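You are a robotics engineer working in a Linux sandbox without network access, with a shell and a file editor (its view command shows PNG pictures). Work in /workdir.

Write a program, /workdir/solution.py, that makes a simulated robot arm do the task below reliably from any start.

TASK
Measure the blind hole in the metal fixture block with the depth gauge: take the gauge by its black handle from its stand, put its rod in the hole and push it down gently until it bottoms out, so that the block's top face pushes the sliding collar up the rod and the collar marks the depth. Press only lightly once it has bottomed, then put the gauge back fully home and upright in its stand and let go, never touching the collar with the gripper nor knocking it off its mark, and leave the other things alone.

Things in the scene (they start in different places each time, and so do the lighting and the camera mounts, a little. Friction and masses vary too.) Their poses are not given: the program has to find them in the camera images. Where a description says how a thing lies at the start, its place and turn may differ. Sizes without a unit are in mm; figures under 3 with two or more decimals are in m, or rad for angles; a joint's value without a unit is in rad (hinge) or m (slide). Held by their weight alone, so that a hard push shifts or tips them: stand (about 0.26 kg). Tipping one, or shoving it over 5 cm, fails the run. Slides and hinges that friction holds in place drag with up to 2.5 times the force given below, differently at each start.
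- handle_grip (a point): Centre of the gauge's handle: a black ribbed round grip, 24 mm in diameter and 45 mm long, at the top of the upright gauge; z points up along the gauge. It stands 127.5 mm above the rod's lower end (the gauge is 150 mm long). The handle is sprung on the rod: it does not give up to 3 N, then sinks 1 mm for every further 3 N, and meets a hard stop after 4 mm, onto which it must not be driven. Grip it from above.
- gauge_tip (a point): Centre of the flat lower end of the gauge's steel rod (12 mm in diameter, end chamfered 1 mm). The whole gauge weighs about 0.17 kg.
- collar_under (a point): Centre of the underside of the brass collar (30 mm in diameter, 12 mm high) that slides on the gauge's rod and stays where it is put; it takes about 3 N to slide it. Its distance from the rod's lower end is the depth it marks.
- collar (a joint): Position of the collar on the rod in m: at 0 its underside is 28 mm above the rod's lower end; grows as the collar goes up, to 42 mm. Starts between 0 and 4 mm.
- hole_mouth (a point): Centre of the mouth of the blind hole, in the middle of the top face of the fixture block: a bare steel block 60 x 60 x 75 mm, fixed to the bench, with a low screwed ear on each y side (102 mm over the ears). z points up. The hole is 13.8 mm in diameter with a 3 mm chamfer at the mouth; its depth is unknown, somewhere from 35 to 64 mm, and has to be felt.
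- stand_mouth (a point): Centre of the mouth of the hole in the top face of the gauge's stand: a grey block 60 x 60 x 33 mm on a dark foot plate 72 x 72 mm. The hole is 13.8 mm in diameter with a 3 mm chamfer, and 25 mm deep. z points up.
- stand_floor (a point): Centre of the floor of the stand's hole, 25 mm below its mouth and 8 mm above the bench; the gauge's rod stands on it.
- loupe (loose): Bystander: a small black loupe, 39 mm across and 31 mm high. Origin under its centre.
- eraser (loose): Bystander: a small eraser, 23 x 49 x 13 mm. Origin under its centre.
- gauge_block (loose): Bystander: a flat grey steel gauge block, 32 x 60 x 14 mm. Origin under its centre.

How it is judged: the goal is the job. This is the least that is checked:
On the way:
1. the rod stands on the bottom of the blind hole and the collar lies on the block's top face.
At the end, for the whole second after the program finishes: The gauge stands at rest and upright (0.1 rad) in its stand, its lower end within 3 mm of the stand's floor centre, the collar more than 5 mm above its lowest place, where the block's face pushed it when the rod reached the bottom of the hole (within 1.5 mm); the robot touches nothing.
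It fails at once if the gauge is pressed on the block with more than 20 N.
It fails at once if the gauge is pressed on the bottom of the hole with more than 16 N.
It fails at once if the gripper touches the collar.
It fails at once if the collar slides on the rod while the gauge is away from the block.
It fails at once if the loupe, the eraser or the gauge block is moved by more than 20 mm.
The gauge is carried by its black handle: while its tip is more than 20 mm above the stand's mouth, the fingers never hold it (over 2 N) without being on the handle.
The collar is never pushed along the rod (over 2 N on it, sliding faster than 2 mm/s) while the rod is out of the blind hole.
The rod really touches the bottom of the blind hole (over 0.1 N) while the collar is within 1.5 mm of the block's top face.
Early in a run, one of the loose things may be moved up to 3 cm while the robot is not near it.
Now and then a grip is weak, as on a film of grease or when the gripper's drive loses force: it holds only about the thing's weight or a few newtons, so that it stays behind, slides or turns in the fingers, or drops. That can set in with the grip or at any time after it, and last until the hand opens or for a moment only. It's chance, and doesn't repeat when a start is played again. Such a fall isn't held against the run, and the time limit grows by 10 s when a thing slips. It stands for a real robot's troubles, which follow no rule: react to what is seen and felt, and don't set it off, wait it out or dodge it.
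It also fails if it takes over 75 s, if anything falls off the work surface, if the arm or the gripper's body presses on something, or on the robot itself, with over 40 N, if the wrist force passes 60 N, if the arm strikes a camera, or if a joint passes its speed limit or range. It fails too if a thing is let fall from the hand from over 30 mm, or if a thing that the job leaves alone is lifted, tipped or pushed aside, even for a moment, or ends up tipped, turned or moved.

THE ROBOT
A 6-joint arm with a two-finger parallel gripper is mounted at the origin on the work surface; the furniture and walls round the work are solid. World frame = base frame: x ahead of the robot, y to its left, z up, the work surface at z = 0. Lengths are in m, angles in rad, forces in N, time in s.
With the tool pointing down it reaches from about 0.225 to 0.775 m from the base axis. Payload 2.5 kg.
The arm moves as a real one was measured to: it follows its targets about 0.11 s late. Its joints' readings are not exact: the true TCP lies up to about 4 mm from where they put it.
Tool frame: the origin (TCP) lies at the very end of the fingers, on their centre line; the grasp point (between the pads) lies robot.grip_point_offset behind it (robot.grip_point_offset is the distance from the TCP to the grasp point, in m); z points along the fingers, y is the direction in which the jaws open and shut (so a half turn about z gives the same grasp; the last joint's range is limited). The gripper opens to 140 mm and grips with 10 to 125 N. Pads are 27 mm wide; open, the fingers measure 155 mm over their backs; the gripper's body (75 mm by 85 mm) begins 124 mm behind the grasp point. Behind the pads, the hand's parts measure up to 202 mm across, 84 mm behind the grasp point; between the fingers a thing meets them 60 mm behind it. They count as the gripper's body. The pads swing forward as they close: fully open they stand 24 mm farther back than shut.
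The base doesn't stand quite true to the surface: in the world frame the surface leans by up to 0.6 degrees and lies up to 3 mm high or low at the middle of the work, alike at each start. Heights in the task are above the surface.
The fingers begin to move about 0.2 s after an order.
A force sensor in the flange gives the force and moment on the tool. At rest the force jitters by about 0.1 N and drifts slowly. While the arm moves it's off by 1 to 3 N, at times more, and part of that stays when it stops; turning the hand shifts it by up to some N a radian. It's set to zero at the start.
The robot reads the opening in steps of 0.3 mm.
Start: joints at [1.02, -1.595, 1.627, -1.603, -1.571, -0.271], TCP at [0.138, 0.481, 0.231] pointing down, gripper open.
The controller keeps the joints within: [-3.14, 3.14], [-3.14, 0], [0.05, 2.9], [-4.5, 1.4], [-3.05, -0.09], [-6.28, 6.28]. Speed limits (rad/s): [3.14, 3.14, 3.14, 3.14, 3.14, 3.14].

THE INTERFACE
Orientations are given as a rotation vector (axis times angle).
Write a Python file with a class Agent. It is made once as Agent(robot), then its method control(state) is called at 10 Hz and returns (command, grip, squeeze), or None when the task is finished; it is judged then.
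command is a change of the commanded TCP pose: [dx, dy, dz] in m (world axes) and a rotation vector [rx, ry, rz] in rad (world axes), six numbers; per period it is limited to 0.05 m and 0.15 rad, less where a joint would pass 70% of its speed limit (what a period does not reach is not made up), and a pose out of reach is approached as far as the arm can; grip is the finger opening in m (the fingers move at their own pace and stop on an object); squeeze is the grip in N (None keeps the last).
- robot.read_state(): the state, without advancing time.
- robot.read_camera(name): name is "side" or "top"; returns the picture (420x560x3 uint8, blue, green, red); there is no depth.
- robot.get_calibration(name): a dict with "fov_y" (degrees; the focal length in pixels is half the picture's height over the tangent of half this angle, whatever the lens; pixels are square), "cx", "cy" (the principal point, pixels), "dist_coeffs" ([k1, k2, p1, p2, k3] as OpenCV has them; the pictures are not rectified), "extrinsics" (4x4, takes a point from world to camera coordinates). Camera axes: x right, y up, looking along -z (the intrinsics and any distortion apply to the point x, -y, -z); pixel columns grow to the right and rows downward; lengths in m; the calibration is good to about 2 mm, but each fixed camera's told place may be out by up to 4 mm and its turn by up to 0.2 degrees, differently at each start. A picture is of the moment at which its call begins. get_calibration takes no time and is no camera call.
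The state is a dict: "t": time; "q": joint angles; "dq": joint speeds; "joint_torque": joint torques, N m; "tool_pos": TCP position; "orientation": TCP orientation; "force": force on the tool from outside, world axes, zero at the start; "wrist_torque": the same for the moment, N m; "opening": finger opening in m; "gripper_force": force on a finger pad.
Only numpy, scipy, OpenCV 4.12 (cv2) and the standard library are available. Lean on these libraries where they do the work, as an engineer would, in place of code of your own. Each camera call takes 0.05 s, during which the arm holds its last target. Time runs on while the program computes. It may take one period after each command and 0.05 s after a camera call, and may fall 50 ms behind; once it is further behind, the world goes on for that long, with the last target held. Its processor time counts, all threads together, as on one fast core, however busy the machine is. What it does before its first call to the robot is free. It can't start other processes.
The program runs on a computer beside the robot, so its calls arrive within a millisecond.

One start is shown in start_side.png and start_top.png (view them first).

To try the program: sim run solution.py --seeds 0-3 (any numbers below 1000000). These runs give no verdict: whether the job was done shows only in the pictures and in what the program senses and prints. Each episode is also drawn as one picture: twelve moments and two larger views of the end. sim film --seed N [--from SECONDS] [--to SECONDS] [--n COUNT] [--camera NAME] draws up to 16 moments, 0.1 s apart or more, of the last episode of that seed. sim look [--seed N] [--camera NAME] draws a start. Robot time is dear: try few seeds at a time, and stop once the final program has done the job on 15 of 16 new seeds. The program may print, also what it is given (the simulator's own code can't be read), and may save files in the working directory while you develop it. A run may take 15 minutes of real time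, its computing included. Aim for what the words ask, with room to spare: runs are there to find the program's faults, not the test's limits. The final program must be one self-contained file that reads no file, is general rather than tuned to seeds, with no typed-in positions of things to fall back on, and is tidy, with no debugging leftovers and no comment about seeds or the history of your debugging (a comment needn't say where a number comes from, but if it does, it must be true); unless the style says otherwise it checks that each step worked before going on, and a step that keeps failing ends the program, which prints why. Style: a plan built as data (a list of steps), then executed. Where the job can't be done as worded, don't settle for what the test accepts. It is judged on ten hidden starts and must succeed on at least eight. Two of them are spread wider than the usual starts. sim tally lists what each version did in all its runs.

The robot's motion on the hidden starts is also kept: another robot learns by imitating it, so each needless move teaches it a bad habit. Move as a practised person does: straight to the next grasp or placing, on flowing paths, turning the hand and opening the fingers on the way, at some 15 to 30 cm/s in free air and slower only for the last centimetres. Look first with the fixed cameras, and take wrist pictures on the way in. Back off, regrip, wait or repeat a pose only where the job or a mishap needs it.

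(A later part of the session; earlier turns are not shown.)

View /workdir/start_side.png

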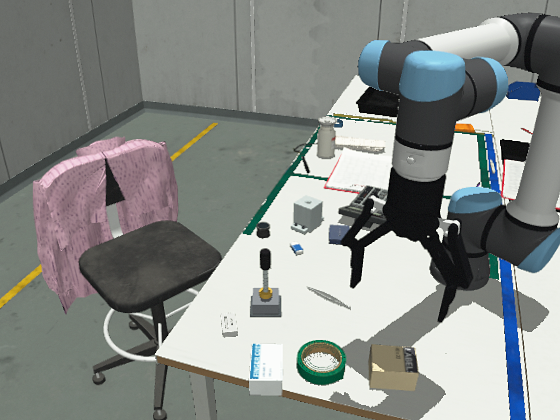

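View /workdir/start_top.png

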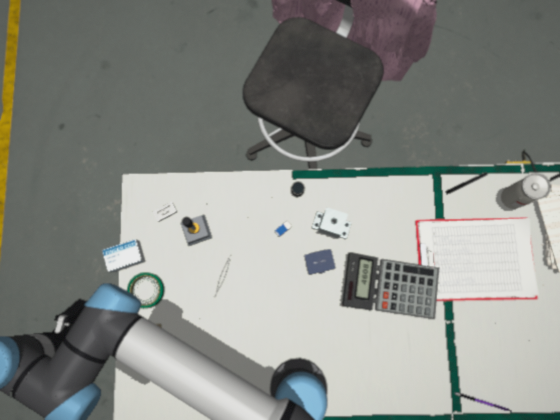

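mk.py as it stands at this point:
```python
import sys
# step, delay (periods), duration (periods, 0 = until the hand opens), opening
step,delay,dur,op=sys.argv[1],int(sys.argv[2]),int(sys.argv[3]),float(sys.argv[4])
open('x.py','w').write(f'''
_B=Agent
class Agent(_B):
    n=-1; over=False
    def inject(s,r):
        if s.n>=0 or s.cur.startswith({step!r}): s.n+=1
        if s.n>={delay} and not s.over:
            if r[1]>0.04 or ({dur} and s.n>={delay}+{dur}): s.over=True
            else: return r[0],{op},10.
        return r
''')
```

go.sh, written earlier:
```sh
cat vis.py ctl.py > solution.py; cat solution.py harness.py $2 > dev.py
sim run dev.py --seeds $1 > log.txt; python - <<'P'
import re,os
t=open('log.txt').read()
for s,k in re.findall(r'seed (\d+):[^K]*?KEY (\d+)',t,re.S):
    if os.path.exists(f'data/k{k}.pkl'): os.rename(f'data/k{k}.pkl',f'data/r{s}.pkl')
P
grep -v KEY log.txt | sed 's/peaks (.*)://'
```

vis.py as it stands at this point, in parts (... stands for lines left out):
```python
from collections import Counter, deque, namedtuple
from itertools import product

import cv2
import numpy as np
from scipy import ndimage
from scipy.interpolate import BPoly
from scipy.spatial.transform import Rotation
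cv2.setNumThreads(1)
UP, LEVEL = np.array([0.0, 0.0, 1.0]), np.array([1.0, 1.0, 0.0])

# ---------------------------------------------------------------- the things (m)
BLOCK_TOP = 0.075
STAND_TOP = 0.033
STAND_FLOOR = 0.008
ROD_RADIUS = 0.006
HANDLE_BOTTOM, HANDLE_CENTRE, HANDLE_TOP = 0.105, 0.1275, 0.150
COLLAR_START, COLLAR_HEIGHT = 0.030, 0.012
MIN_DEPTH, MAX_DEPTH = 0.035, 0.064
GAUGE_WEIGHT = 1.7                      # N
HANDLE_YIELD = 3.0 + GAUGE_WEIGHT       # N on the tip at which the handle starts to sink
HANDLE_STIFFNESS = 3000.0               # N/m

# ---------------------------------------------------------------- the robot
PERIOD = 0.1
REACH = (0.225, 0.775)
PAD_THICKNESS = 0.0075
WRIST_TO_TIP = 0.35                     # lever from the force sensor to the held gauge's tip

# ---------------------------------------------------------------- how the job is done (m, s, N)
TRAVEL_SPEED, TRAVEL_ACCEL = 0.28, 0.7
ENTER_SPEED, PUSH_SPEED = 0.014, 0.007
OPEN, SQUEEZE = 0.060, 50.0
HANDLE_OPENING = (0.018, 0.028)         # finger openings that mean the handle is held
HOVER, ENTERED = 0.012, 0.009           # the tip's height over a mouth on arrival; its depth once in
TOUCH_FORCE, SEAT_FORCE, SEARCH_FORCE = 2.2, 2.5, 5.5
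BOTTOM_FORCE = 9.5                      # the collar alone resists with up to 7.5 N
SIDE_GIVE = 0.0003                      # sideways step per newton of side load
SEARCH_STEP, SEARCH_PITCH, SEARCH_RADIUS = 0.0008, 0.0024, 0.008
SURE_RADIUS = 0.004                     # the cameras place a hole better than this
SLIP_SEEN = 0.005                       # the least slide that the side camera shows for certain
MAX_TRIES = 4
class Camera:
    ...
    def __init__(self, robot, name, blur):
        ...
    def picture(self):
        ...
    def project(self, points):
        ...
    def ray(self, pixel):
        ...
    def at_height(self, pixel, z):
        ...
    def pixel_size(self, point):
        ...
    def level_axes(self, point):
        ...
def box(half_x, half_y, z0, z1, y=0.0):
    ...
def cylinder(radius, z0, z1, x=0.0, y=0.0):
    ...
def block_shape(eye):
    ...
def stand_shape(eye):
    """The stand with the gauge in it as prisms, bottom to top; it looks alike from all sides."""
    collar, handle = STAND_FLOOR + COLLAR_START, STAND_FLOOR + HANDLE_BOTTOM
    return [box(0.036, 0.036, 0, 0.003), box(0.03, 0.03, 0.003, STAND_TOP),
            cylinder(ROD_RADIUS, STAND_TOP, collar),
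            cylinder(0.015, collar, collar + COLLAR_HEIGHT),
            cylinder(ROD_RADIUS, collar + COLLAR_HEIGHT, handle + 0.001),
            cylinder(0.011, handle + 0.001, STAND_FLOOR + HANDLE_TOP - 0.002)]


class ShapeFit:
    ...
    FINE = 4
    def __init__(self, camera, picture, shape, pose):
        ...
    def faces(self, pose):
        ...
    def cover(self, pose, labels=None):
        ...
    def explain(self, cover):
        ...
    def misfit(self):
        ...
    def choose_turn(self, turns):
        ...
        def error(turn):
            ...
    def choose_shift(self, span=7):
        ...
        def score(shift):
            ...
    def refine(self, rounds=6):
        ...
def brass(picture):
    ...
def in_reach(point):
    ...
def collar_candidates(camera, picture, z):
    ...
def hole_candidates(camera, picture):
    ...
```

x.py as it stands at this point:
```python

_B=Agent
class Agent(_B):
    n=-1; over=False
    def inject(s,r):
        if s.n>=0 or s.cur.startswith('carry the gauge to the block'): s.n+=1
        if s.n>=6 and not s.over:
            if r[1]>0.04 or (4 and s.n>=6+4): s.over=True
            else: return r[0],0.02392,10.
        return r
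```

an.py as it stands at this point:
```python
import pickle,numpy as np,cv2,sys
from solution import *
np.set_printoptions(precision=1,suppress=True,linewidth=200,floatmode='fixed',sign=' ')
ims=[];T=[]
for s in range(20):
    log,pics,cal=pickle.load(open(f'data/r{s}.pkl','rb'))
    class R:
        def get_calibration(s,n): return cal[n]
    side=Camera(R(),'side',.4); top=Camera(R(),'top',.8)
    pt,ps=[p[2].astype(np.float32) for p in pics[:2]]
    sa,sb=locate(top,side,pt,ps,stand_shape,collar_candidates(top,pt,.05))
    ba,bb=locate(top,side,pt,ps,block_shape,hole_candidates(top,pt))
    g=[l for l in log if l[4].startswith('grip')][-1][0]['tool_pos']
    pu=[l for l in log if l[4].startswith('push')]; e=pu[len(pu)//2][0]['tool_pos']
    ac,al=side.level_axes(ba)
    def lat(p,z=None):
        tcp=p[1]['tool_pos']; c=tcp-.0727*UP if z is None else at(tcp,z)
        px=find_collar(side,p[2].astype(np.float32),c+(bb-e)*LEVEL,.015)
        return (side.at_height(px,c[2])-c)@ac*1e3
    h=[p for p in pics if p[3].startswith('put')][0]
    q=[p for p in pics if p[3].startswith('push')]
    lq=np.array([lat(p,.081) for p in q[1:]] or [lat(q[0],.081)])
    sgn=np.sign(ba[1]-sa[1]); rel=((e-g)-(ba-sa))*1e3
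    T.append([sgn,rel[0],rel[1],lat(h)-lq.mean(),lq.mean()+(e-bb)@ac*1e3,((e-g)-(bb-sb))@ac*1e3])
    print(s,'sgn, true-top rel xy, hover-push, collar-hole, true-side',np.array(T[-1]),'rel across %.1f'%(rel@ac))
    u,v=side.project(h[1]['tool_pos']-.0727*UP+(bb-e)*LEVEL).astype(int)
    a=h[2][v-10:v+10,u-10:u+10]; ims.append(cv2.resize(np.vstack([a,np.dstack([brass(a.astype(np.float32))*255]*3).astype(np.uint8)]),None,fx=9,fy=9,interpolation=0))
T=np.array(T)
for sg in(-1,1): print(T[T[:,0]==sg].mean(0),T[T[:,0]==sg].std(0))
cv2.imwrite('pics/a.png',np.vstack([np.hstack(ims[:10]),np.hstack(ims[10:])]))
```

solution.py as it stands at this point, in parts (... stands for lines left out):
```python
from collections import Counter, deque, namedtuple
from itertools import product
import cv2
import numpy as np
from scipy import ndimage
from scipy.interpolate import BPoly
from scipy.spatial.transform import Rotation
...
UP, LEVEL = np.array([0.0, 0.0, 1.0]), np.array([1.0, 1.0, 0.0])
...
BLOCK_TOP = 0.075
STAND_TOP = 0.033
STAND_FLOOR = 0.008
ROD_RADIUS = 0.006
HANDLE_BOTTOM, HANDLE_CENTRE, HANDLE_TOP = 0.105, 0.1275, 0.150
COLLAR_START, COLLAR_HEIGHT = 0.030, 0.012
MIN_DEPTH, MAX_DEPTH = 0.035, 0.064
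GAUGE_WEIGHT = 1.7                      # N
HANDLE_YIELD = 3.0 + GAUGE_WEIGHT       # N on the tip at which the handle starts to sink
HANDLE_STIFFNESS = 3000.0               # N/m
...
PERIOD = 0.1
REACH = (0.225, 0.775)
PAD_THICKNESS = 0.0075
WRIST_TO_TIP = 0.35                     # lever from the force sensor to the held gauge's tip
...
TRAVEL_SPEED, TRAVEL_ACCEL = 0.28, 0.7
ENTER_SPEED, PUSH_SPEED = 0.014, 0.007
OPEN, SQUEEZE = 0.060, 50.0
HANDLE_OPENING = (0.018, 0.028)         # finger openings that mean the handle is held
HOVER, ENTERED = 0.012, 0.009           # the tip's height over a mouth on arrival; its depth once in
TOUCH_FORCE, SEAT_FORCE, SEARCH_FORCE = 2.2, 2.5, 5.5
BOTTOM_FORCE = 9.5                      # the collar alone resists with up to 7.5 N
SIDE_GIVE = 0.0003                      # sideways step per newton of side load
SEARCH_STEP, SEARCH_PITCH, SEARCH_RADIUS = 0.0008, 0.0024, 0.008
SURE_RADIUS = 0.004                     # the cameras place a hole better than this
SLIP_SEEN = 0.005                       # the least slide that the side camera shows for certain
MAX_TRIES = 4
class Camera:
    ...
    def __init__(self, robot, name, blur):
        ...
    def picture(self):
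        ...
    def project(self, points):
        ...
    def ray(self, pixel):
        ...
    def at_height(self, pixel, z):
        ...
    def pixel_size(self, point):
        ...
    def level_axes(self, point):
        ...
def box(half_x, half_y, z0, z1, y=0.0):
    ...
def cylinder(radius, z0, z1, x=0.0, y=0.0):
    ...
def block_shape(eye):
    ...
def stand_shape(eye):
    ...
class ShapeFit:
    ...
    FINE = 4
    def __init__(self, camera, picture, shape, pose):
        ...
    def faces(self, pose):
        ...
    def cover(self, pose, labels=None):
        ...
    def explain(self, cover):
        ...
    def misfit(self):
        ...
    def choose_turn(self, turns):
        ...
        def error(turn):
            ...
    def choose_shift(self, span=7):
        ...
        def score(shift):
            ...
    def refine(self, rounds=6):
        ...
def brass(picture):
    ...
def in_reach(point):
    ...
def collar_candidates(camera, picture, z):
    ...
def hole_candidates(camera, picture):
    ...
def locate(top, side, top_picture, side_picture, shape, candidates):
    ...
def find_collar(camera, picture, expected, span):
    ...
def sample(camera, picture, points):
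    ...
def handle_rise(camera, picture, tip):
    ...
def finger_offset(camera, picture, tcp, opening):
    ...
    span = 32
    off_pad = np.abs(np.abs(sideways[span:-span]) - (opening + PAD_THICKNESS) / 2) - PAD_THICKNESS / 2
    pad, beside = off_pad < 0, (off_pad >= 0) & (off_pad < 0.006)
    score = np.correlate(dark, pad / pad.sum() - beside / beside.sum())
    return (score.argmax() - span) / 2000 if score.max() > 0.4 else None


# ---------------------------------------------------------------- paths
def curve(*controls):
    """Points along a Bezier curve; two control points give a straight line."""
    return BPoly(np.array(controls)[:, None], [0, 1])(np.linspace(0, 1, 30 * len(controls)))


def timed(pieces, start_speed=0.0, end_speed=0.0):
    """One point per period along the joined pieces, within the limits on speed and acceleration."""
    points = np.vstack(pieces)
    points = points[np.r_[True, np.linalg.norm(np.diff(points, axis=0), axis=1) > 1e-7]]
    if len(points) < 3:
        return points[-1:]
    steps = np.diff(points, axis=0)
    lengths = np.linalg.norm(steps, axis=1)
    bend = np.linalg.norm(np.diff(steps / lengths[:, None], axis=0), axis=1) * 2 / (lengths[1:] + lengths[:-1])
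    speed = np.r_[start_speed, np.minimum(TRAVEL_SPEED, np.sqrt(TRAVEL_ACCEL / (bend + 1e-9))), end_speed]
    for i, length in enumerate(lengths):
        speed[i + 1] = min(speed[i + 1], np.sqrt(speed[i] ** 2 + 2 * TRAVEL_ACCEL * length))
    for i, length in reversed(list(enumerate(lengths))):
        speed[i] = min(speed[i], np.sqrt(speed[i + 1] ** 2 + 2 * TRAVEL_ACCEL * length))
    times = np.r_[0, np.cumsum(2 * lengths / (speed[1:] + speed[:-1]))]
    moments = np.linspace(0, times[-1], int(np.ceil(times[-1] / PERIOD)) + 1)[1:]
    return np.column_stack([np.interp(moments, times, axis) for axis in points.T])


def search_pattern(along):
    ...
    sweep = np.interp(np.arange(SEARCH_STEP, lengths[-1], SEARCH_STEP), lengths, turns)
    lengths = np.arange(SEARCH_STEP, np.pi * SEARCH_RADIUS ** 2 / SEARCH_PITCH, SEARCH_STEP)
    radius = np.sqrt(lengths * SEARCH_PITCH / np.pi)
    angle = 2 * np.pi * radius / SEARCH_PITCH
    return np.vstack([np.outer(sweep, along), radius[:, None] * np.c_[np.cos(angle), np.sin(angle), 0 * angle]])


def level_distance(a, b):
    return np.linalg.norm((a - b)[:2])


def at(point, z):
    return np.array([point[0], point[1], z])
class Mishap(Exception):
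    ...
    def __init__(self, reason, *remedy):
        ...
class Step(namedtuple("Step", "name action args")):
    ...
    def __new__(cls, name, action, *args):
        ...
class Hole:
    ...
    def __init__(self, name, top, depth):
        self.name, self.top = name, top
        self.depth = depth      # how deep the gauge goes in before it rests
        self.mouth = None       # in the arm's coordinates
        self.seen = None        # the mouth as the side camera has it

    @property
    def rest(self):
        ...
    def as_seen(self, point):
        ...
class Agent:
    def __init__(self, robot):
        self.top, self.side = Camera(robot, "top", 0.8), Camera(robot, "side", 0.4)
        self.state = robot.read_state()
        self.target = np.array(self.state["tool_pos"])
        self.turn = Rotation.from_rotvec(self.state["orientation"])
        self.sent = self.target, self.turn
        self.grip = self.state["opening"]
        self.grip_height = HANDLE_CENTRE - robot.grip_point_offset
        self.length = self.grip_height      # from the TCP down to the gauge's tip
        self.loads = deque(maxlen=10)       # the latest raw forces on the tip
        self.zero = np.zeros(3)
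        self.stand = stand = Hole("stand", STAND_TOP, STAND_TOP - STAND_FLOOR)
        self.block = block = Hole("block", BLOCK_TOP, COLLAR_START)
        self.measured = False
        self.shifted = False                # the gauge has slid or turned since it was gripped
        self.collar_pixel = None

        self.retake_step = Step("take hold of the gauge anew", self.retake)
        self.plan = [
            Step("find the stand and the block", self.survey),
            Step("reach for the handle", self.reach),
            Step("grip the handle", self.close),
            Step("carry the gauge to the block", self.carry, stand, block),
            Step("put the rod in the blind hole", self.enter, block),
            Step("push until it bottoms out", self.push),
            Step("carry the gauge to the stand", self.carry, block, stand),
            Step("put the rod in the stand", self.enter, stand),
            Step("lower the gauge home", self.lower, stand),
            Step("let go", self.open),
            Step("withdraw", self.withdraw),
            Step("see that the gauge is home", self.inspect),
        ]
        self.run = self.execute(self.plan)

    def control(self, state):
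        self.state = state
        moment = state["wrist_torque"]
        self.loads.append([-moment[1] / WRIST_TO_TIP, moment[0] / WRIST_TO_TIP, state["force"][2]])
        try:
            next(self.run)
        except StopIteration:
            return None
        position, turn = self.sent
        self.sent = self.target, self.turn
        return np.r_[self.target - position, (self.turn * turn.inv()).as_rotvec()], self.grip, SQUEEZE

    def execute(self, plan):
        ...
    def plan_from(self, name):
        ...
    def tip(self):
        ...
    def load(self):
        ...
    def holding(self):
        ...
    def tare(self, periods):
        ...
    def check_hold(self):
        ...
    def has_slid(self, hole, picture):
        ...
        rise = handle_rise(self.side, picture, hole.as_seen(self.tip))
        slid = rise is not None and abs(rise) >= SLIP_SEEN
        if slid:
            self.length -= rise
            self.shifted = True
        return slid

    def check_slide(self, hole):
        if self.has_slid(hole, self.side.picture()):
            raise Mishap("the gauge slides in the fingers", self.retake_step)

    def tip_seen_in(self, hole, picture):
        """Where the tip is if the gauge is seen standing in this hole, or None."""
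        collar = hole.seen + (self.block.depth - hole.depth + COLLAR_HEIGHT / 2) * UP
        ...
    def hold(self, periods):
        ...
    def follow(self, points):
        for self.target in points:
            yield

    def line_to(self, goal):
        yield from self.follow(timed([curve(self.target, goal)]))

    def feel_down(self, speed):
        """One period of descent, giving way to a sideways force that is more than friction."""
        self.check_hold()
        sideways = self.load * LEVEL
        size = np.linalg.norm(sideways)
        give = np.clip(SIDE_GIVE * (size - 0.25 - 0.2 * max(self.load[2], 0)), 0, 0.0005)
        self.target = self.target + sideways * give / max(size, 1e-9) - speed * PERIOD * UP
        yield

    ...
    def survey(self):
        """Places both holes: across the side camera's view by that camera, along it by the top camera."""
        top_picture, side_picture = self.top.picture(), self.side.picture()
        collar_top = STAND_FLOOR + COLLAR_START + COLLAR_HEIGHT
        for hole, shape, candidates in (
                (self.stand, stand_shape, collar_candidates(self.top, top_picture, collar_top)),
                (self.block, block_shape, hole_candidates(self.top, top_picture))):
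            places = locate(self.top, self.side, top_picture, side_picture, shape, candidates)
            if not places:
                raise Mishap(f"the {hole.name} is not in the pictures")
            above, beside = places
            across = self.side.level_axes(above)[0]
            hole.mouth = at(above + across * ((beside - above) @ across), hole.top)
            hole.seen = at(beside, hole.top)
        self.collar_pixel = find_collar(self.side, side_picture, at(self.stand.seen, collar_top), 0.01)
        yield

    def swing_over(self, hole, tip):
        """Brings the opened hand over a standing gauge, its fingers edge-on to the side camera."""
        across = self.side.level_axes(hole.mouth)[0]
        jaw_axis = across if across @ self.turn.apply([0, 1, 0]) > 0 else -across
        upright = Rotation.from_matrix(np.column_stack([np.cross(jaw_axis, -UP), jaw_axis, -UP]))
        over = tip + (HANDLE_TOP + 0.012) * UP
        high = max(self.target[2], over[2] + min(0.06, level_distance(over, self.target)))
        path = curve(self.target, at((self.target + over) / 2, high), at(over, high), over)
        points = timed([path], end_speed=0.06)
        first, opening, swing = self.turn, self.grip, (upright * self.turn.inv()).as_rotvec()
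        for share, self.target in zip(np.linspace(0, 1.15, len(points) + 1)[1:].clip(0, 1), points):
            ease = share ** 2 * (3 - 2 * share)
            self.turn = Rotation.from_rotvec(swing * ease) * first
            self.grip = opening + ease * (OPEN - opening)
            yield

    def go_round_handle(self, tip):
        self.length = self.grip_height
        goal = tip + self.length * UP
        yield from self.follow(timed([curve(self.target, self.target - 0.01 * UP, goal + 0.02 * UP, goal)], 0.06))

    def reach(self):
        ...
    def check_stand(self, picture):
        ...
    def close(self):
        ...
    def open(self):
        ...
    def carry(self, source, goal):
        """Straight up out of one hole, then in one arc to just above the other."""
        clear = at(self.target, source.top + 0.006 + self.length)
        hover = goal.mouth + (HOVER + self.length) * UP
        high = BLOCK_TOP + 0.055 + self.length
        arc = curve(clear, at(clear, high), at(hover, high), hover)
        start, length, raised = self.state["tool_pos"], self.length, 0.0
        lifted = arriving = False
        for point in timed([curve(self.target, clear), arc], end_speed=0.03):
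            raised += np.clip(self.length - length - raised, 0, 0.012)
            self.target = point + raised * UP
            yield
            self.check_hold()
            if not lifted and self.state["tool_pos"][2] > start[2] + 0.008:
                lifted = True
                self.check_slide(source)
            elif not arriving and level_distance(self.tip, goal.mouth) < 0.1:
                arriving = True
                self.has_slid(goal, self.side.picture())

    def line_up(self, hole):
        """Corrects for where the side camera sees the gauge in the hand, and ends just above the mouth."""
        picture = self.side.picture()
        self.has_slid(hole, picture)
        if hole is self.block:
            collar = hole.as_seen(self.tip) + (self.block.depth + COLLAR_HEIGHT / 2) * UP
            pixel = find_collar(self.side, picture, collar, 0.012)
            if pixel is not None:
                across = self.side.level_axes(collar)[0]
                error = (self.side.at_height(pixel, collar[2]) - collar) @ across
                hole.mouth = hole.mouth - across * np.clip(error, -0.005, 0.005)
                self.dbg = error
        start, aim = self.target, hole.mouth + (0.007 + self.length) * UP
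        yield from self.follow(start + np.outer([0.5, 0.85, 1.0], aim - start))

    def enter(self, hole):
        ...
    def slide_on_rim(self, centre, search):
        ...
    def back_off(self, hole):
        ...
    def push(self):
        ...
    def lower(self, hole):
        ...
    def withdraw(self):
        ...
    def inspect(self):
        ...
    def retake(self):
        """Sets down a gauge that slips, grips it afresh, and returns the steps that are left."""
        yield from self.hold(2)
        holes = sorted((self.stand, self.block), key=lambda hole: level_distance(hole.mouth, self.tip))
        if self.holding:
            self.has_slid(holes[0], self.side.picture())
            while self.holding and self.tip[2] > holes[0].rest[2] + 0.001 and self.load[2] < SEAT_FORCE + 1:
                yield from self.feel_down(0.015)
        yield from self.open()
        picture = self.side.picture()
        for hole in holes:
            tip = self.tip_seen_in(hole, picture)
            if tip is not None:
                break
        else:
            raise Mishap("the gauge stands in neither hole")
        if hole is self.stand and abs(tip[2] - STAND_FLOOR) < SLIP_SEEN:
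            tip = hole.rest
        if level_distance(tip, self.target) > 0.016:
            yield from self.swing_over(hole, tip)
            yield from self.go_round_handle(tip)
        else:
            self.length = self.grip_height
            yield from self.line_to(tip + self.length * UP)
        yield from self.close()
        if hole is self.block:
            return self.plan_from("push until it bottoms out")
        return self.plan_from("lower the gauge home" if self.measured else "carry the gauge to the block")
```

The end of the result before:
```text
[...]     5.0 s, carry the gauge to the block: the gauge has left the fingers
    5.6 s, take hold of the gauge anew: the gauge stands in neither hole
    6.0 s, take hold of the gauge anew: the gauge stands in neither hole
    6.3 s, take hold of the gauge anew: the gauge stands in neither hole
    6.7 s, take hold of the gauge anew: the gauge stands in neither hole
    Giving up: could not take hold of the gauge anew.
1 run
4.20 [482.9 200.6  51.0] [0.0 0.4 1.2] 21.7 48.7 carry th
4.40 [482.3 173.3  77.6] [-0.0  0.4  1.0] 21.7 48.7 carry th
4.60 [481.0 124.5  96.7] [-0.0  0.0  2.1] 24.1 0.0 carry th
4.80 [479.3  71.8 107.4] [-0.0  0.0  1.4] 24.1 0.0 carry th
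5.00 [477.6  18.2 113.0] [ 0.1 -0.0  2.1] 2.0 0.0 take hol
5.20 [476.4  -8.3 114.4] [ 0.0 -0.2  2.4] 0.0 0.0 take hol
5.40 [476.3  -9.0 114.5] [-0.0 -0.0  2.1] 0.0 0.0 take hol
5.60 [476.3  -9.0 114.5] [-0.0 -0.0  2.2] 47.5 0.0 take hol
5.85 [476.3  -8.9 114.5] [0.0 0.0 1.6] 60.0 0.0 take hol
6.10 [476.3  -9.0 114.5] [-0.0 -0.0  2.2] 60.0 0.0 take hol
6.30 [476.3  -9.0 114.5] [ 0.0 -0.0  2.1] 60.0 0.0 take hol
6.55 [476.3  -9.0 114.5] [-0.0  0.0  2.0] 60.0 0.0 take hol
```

```bash
cd /workdir; sim film --seed 25 --from 4.4 --to 7.5 --n 12 --camera side
```

```bash
cd /workdir; cp $(ls -t pics/film_*_25.png | head -1) pics/a.png; ls -t pics | head -3
```

View /workdir/pics/a.png

```text
picture: /workdir/pics/part_1_25.png
```

```text
a.png
part_1_25.png
film_56_25.png
```

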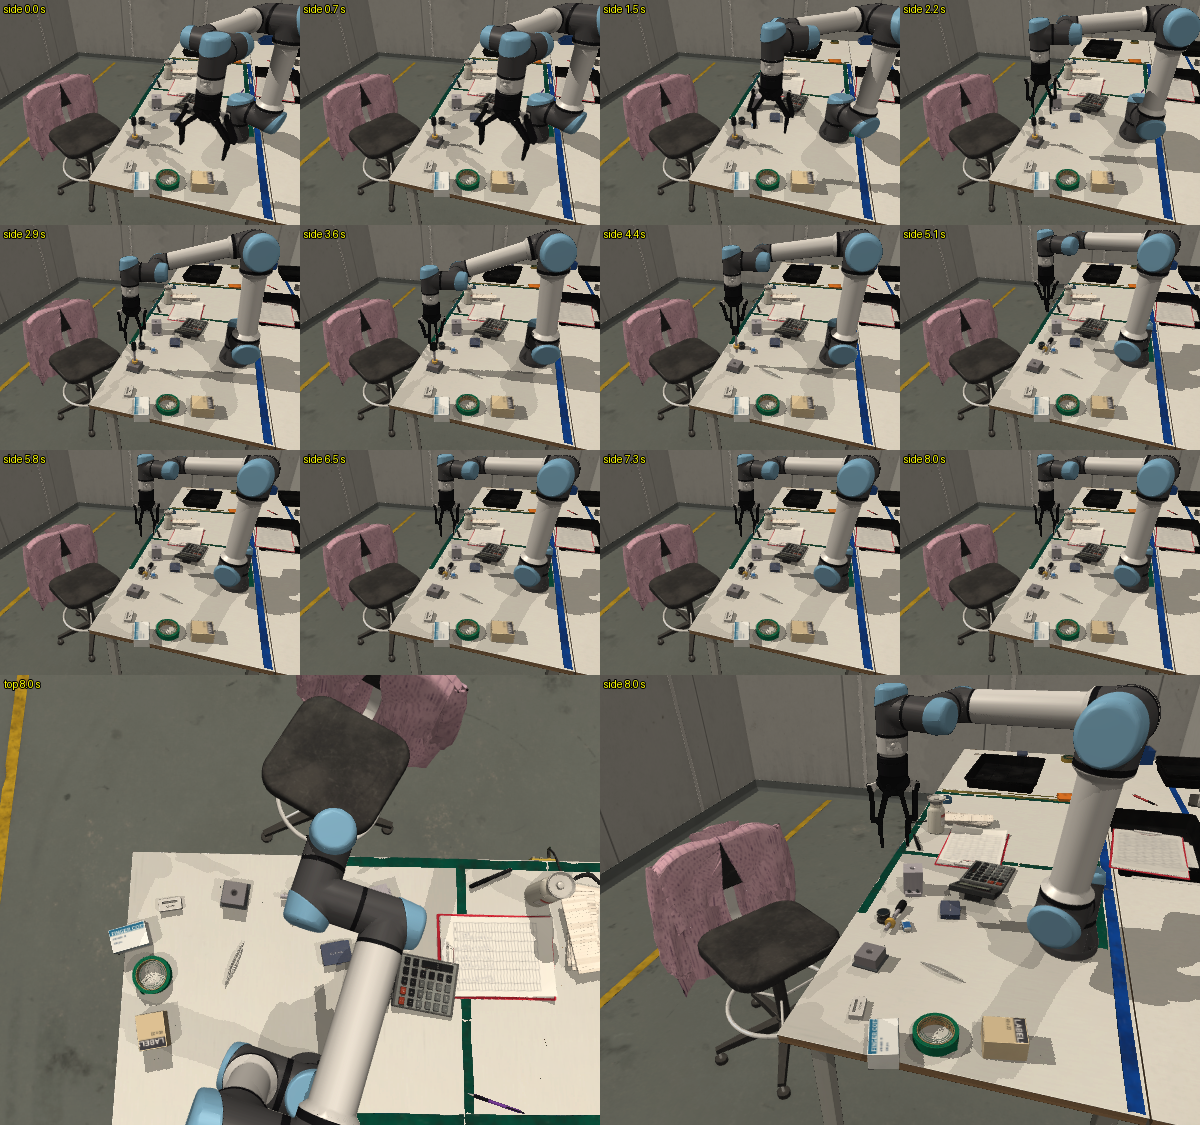

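```bash
cd /workdir; python - <<'E'
s=open('ctl.py').read()
def rep(a,b):
    global s
    assert s.count(a)==1,a
    s=s.replace(a,b)
def between(a,b,new):
    global s
    i=s.index(a); j=s.index(b,i) if b else len(s)
    s=s[:i]+new+s[j:]
rep('''# ---------------------------------------------------------------- paths
''','''def find_lying_gauge(camera, before, picture):
    """The handle's centre and the collar's centre of a gauge lying on the bench, or None.

    The handle is a patch of its size, near a brass one, that has turned dark since the picture `before`.
    """
    darkened = (1 - np.clip(picture.max(2) / (before.max(2) + 1), 0, 1))[..., None] * np.ones(3, np.float32)
    distances, sideways = np.arange(20, 126) / 1000, np.arange(-8, 9, 4) / 1000
    kernel = np.r_[np.full(6, -0.03), np.full(45, 1 / 45), np.full(6, -0.03)]
    best, found = 0.3, None
    for collar in collar_candidates(camera, picture, COLLAR_RADIUS):
        for angle in np.radians(np.arange(0, 360, 2)):
            way = np.array([np.cos(angle), np.sin(angle), 0])
            strip = collar + distances[:, None, None] * way + sideways[None, :, None] * np.cross(UP, way)
            score = np.correlate(sample(camera, darkened, strip).mean(1), kernel)
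            if score.max() > best:
                handle = collar + distances[score.argmax() + len(kernel) // 2] * way
                best, found = score.max(), (at(handle, HANDLE_RADIUS), collar)
    return found


# ---------------------------------------------------------------- paths
''')
rep('''def timed(pieces, start_speed=0.0, end_speed=0.0):''','''def timed(pieces, start_speed=0.0, end_speed=0.0, least_time=0.0):''')
rep("int(np.ceil(times[-1] / PERIOD))","int(np.ceil(max(times[-1], least_time) / PERIOD))")
rep('''def level_distance''','''def hand_turn(pointing, jaw_axis):
    return Rotation.from_matrix(np.column_stack([np.cross(jaw_axis, pointing), jaw_axis, pointing]))


def level_distance''')
rep("        self.sent = self.target, self.turn\n        self.grip = self","        self.sent = self.home = self.target, self.turn\n        self.grip = self")
rep("        self.collar_pixel = None\n","        self.collar_pixel = self.first_picture = self.top_error = self.tip_way = None\n")
between('        moment = state','        try:','''        lever = self.turn.apply([0, 0, WRIST_TO_TCP]) - self.length * UP
        upward = state["force"][2] * UP
        self.loads.append(upward + np.cross(state["wrist_torque"] - np.cross(lever, upward), UP) / lever[2])
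''')
rep('''    def check_slide(self, hole):
''','''    def check_squeeze(self):
        if self.state["gripper_force"] < WEAK_SQUEEZE:
            raise Mishap("the grip has lost its force", self.retake_step)

    def check_slide(self, hole):
        self.check_squeeze()
''')
rep('''        clear = at(self.target, source''','''        self.check_squeeze()
        clear = at(self.target, source''')
rep('''    def feel_down''','''    def travel(self, path, turn, opening, end_speed=0.0):
        """Follows a path, turning the hand and setting the fingers on the way."""
        first_turn, first_opening = self.turn, self.grip
        swing = (turn * first_turn.inv()).as_rotvec()
        points = timed([path], end_speed=end_speed, least_time=np.linalg.norm(swing) / TURN_SPEED)
        for share, self.target in zip(np.linspace(0, 1.15, len(points) + 1)[1:].clip(0, 1), points):
            ease = share ** 2 * (3 - 2 * share)
            self.turn = Rotation.from_rotvec(swing * ease) * first_turn
            self.grip = first_opening + ease * (opening - first_opening)
            yield

    def nearest_turn(self, pointing, jaw_axis):
        """Of the two turns of the hand that give this grasp, the nearer."""
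        turns = [hand_turn(pointing, sign * jaw_axis) for sign in (1, -1)]
        return min(turns, key=lambda turn: (turn * self.turn.inv()).magnitude())

    def feel_down''')
between('        across = self.side.level_axes(hole.mouth)[0]\n        jaw_axis','    def go_round','''        upright = self.nearest_turn(-UP, self.side.level_axes(hole.mouth)[0])
        over = tip + (HANDLE_TOP + 0.012) * UP
        high = max(self.target[2], over[2] + min(0.06, level_distance(over, self.target)))
        path = curve(self.target, at((self.target + over) / 2, high), at(over, high), over)
        yield from self.travel(path, upright, OPEN, end_speed=0.06)

''')
rep("            hole.seen = at(beside, hole.top)\n","            hole.seen, hole.from_top = at(beside, hole.top), at(above, hole.top)\n")
rep("        self.seen = None        # the mouth as the side camera has it\n","        self.seen = None        # the mouth as the side camera has it\n        self.from_top = None    # the mouth as the top camera has it\n")
rep("self.top_error = ","")
rep("        self.collar_pixel = find_collar(self.side, side_picture","        self.first_picture = top_picture\n        self.collar_pixel = find_collar(self.side, side_picture")
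rep("        if hole is self.block:\n            collar =","        if hole is not self.stand:\n            collar =")
rep('''            raise Mishap("the gauge stands in neither hole")
''','''            print("The gauge stands in neither hole; looking for it on the bench.")
            return self.pick_up_plan()
''')
rep("        if level_distance(tip, self.target) > 0.016:","        if level_distance(tip, self.target) > 0.016 or self.target[2] > tip[2] + HANDLE_TOP:")
s+='''
    # ---- a gauge that has fallen on the bench
    def pick_up_plan(self):
        """Stands the gauge up with the hand aslant. The fall may have moved the collar, so it measures again."""
        self.measured = False
        stand = copy(self.stand)    # the arm errs differently with the hand aslant
        return [
            Step("clear the top camera's view", self.stand_back),
            Step("reach for the lying gauge", self.reach_aslant),
            Step("grip the lying gauge", self.close),
            Step("turn the gauge upright", self.erect),
            Step("put the rod in the stand", self.enter, stand),
            Step("lower the gauge home", self.lower, stand),
            Step("let go", self.open),
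            Step("withdraw", self.withdraw),
            self.retake_step,
        ]

    def stand_back(self):
        place, turn = self.home
        yield from self.travel(curve(self.target, at(self.target, SAFE_HEIGHT), place), turn, OPEN)

    def reach_aslant(self):
        """Goes down round the lying handle, pointing halfway to the tip, until the fingers feel the bench."""
        found = find_lying_gauge(self.top, self.first_picture, self.top.picture())
        if found is None:
            yield
            raise Mishap("the gauge is not seen on the bench")
        handle, collar = (point + self.block.mouth - self.block.from_top for point in found)
        spacing = np.linalg.norm(collar - handle)
        self.block.depth = max(HANDLE_CENTRE - spacing - COLLAR_HEIGHT / 2, COLLAR_START)
        self.tip_way = (collar - handle) / spacing
        way = (collar - handle) * LEVEL / level_distance(collar, handle)
        corner = PAD_HALF_WIDTH / np.sqrt(2)    # the pads' lowest corner lies this far below and behind the TCP
        self.length = HANDLE_CENTRE - corner
        near = at(handle + corner * way, corner + 0.006)
        high = at(near, SAFE_HEIGHT)
        turn = self.nearest_turn((way - UP) / np.sqrt(2), np.cross(UP, way))
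        yield from self.travel(curve(self.target, high, at(near, 0.12)), turn, 0.045)
        yield from self.line_to(near)
        yield from self.hold(3)
        self.tare(2)
        while self.load[2] < SEAT_FORCE and self.target[2] > corner - 0.008:
            self.target = self.target - PUSH_SPEED * PERIOD * UP
            yield
        yield from self.line_to(self.state["tool_pos"] + 0.003 * UP)

    def erect(self):
        """Lifts the gauge and turns it upright over the stand, the hand leaning away from the side camera."""
        yield from self.line_to(at(self.target, SAFE_HEIGHT))
        self.check_hold()
        along = self.side.level_axes(self.stand.mouth)[1]
        swing = Rotation.align_vectors([-UP, along], [self.tip_way, UP], weights=[np.inf, 1])[0]
        hover = self.stand.mouth + (2 * HOVER + self.length) * UP
        yield from self.travel(curve(self.target, at(hover, SAFE_HEIGHT), at(hover, SAFE_HEIGHT - 0.02)),
                               swing * self.turn, 0.0)
        yield from self.line_to(hover)
        yield from self.hold(2)
        self.check_hold()
'''
open('ctl.py','w').write(s)
s=open('vis.py').read()
rep("from itertools","from copy import copy\nfrom itertools")
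rep("ROD_RADIUS = 0.006","ROD_RADIUS, HANDLE_RADIUS, COLLAR_RADIUS = 0.006, 0.012, 0.015")
rep("cylinder(0.015, collar,","cylinder(COLLAR_RADIUS, collar,")
rep("PAD_THICKNESS = 0.0075","PAD_THICKNESS, PAD_HALF_WIDTH = 0.0075, 0.0135")
between("WRIST_TO_TIP","\n","WRIST_TO_TCP = 0.24                     # from the force sensor to the TCP")
rep("TRAVEL_SPEED, TRAVEL_ACCEL = 0.28, 0.7","TRAVEL_SPEED, TRAVEL_ACCEL, TURN_SPEED = 0.28, 0.7, 0.7")
rep("OPEN, SQUEEZE = 0.060, 50.0","OPEN, SQUEEZE, WEAK_SQUEEZE = 0.060, 50.0, 8.0")
rep("MAX_TRIES","SAFE_HEIGHT = 0.23                      # a TCP height at which the held gauge clears the block\nMAX_TRIES")
open('vis.py','w').write(s)
E
python - <<'E'
import numpy as np
UP=np.array([0,0,1.]);r=np.array([.1,.2,-.3]);F=np.array([1.,2,3]);M=np.cross(r,F);u=F[2]*UP
print(u+np.cross(M-np.cross(r,u),UP)/r[2])
E
python mk.py 'carry the gauge to the block' 6 3 0.026; bash go.sh 25 x.py; cp $(ls -t pics/film_*_25.png | head -1) pics/a.png
```

View /workdir/pics/a.png

```text
[1. 2. 3.]
seed 25: ran (44.22 s, 0.32 s of it while the program computed)
   {'wrist_N': 6.18, 'joint_speed': 0.37}
      3.0 ok reach for the handle tip [482.9 204.4  12.7] load 0.1 1.0 rise []
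    4.7 s, carry the gauge to the block: the gauge has left the fingers
    The gauge stands in neither hole; looking for it on the bench.
      5.3 ok take hold of the gauge anew tip [477.1  18.  113.1] load 1.2  rise [-1, 14, 31]
      7.9 ok clear the top camera's view tip [142.2 474.9 122.4] load 1.6  rise []
      13.7 ok reach for the lying gauge tip [ 530.7   30.8 -112.3] load -0.7  rise []
    14.1 s, grip the lying gauge: the fingers did not close on the handle
    The gauge stands in neither hole; looking for it on the bench.
      14.6 ok take hold of the gauge anew tip [ 530.7   30.8 -110.4] load 1.8  rise [9, 34]
      17.5 ok clear the top camera's view tip [142.8 475.1 113.2] load 1.0  rise []
      23.3 ok reach for the lying gauge tip [ 530.6   33.7 -112.3] load -1.0  rise []
    23.7 s, grip the lying gauge: the fingers did not close on the handle
    The gauge stands in neither hole; looking for it on the bench.
      24.2 ok take hold of the gauge anew tip [ 530.6   33.7 -110.4] load 2.1  rise [7, 34]
      27.1 ok clear the top camera's view tip [142.8 475.1 113.2] load 0.7  rise []
      32.9 ok reach for the lying gauge tip [ 530.9   36.3 -112.3] load 0.4  rise []
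    33.3 s, grip the lying gauge: the fingers did not close on the handle
    The gauge stands in neither hole; looking for it on the bench.
      33.8 ok take hold of the gauge anew tip [ 530.9   36.3 -110.4] load 2.0  rise [6, 34]
      36.7 ok clear the top camera's view tip [142.8 475.2 113.2] load 1.2  rise []
      42.5 ok reach for the lying gauge tip [ 530.8   39.1 -112.3] load 0.2  rise []
    42.9 s, grip the lying gauge: the fingers did not close on the handle
    Giving up: could not grip the lying gauge.
1 run
```

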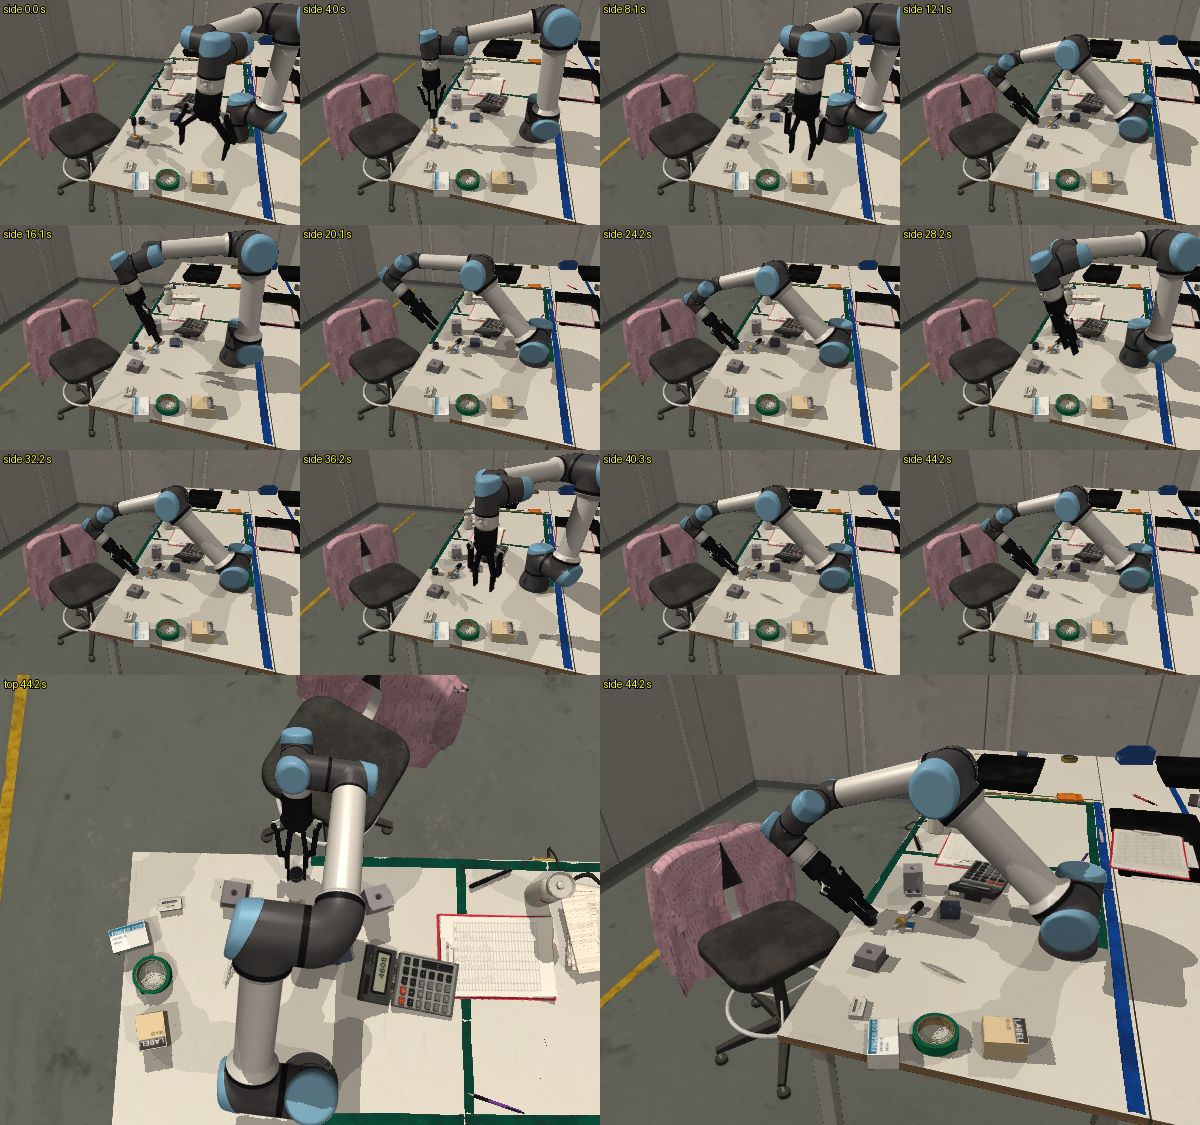

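```bash
cd /workdir; python - <<'E'
s=open('ctl.py').read()
i=s.index('def find_lying_gauge'); j=s.index('# ---------------------------------------------------------------- paths')
s=s[:i]+'''def find_lying_gauge(camera, picture):
    """The handle's centre and the collar's centre of a gauge lying on the bench, or None.

    From each brass patch it looks, in every direction, for the rod and then a dark handle of the right size.
    """
    lengthwise, sideways = np.arange(-20, 131) / 1000, np.arange(-20, 21, 2) / 1000
    x, y = np.meshgrid(np.arange(-28, 29), np.abs(sideways) * 1000, indexing="ij")
    inside, around = (np.abs(x) <= 20) & (y <= 8), (y >= 15) | (np.abs(x) >= 26)
    handle_kernel = (around / around.sum() - inside / inside.sum()).astype(np.float32)
    on_rod, off_rod = np.abs(sideways) < 0.005, np.abs(np.abs(sideways) - 0.011) < 0.002
    spacings = lengthwise[28:-28]
    best, found = 0.4, None
    for collar in collar_candidates(camera, picture, COLLAR_RADIUS):
        for angle in np.radians(np.arange(0, 360, 2)):
            way = np.array([np.cos(angle), np.sin(angle), 0])
            grid = collar + lengthwise[:, None, None] * way + sideways[None, :, None] * np.cross(UP, way)
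            seen = sample(camera, picture, grid)
            seen /= np.percentile(seen, 80)
            rod = seen[:, off_rod].mean(1) - seen[:, on_rod].mean(1)
            rod = np.clip(rod[(np.abs(lengthwise) > 0.009) & (lengthwise < 0.03)], -0.2, 0.2).mean()
            score = cv2.matchTemplate(seen, handle_kernel, cv2.TM_CCORR)[:, 0] * (spacings > 0.048) + 2 * rod
            if score.max() > best:
                best, found = score.max(), (at(collar + spacings[score.argmax()] * way, HANDLE_RADIUS), collar)
    return found


'''+s[j:]
s=s.replace("find_lying_gauge(self.top, self.first_picture, ","find_lying_gauge(self.top, ").replace("        self.first_picture = top_picture\n","").replace("self.first_picture = ","")
open('ctl.py','w').write(s)
E
cat vis.py ctl.py > solution.py
cat > ly.py <<'E'
import pickle,numpy as np,cv2,sys,time
from solution import *
ims=[]
for s in sys.argv[1:]:
    log,pics,cal=pickle.load(open(f'data/r{s}.pkl','rb'))
    class R:
        def get_calibration(s,n): return cal[n]
    top=Camera(R(),'top',.8)
    T=[p[2] for p in pics if p[0]=='top']
    t=time.process_time(); f=find_lying_gauge(top,T[1].astype(np.float32)); print(f,time.process_time()-t, find_lying_gauge(top,T[0].astype(np.float32)))
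    im=cv2.resize(T[1],None,fx=5,fy=5,interpolation=cv2.INTER_CUBIC)
    for p in f or []: cv2.circle(im,tuple((top.project(p)*5+2).astype(int)),3,(0,0,255),-1)
    ims.append(im[160*5:270*5,170*5:400*5])
cv2.imwrite('pics/a.png',np.vstack(ims))
E
OMP_NUM_THREADS=1 python ly.py 25
```

View /workdir/pics/a.png

```text
(array([0.53660946, 0.02635449, 0.012     ]), array([0.44909153, 0.03555299, 0.015     ])) 1.202005413 None
```

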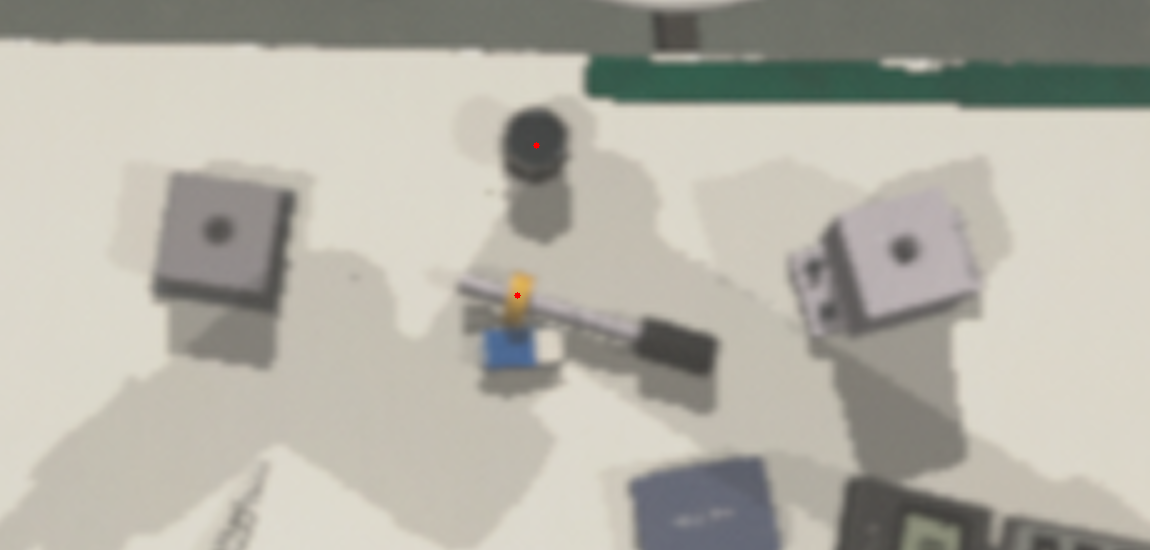

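```bash
cd /workdir; python - <<'E'
s=open('ctl.py').read()
i=s.index('def find_lying_gauge'); j=s.index('# ---------------------------------------------------------------- paths')
s=s[:i]+'''def find_lying_gauge(camera, picture):
    """The handle's centre and the collar's centre of a gauge lying on the bench, or None.

    The lying collar is a brass bar square to the rod; the handle is a dark patch of its size either way along it.
    """
    def grid(origin, way, lengthwise, sideways):
        return origin + lengthwise[:, None, None] * way + sideways[None, :, None] * np.cross(UP, way)

    near, lengthwise = np.arange(-20, 21) / 1000, np.arange(20, 127) / 1000
    x, y = np.abs(np.mgrid[-28:29, -20:21])
    inside, around = (x <= 20) & (y <= 8), (y >= 15) | (x >= 26)
    kernel = (around / around.sum() - inside / inside.sum()).astype(np.float32)
    yellow = brass(picture)[..., None] * np.ones(3, np.float32)
    best, found = 0.3, None
    for collar in collar_candidates(camera, picture, COLLAR_RADIUS):
        moments = cv2.moments(sample(camera, yellow, grid(collar, np.array([1.0, 0, 0]), near, near)).T)
        bar = np.arctan2(2 * moments["mu11"], moments["mu20"] - moments["mu02"]) / 2
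        for quarter, error in product((-90, 90), range(-18, 19, 2)):
            way = Rotation.from_rotvec(UP * (bar + np.radians(quarter + error))).apply([1, 0, 0])
            seen = sample(camera, picture, grid(collar, way, lengthwise, near))
            score = cv2.matchTemplate(seen / np.percentile(seen, 80), kernel, cv2.TM_CCORR)[:, 0]
            if score.max() > best:
                handle = collar + lengthwise[score.argmax() + len(kernel) // 2] * way
                best, found = score.max(), (at(handle, HANDLE_RADIUS), collar)
    return found


'''+s[j:]
open('ctl.py','w').write(s)
E
cat vis.py ctl.py > solution.py; OMP_NUM_THREADS=1 python ly.py 25;  bash go.sh 25,26 x.py; cp $(ls -t pics/film_*_25.png | head -1) pics/a.png
```

View /workdir/pics/a.png

```text
(array([ 0.42110533, -0.05418425,  0.012     ]), array([0.44909153, 0.03555299, 0.015     ])) 0.30140910200000004 None
seed 25: ran (40.03 s, 0.38 s of it while the program computed)
   {'wrist_N': 16.33, 'joint_speed': 0.57}
      3.1 ok reach for the handle tip [482.9 204.4  12.7] load 0.3 1.0 rise []
    4.9 s, carry the gauge to the block: the gauge has left the fingers
    The gauge stands in neither hole; looking for it on the bench.
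      5.5 ok take hold of the gauge anew tip [477.1  18.  113.1] load 2.0  rise [-1, 14, 31]
      8.0 ok clear the top camera's view tip [142.2 474.9 122.4] load 2.9  rise []
      13.7 ok reach for the lying gauge tip [ 428.6  -44.9 -111.5] load -0.7  rise []
      20.0 ok turn the gauge upright tip [483.  204.4  57. ] load 0.6  rise []
      21.6 ok put the rod in the stand tip [482.  204.1  23.1] load -0.7 -1.1 rise [3]
      22.9 ok lower the gauge home tip [481.9 204.5   5.4] load 4.5  rise []
      26.4 ok take hold of the gauge anew tip [483.2 204.5   8.2] load 4.4  rise [-1]
      28.6 ok carry the gauge to the block tip [ 471.1 -167.7   92.7] load -0.0  rise [-1, -3]
      30.2 ok put the rod in the blind hole tip [ 471.2 -171.8   65.1] load -0.3 0.2 rise [-3]
      32.7 ok push until it bottoms out tip [ 471.5 -172.1   37.4] load 10.7  rise [-4, -3]
      35.0 ok carry the gauge to the stand tip [482.8 202.5  52.3] load -2.0  rise [-3, -1]
      36.7 ok put the rod in the stand tip [483.  204.5  23.1] load 0.5  rise [-1]
      37.6 ok lower the gauge home tip [483.1 204.5   8.2] load 5.2  rise []
      38.7 ok see that the gauge is home tip [483.3 204.5  73.6] load 2.0 [483.1 204.5   7. ] rise [-1]
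    Done: the hole is about 36 mm deep.
seed 26: stopped at 12.12 s: the force at the wrist passed 60 N (12.12 s, 0.26 s of it while the program computed)
   {'wrist_N': 60.31, 'joint_speed': 0.5}
      3.1 ok reach for the handle tip [491.9 164.5  12.7] load -0.9 0.0 rise []
    4.9 s, carry the gauge to the block: the gauge has left the fingers
    The gauge stands in neither hole; looking for it on the bench.
      5.5 ok take hold of the gauge anew tip [504.5 -29.4 114. ] load 2.0  rise [-2, 41, 31]
      8.2 ok clear the top camera's view tip [142.3 474.7 122.4] load 1.9  rise []
2 run
```

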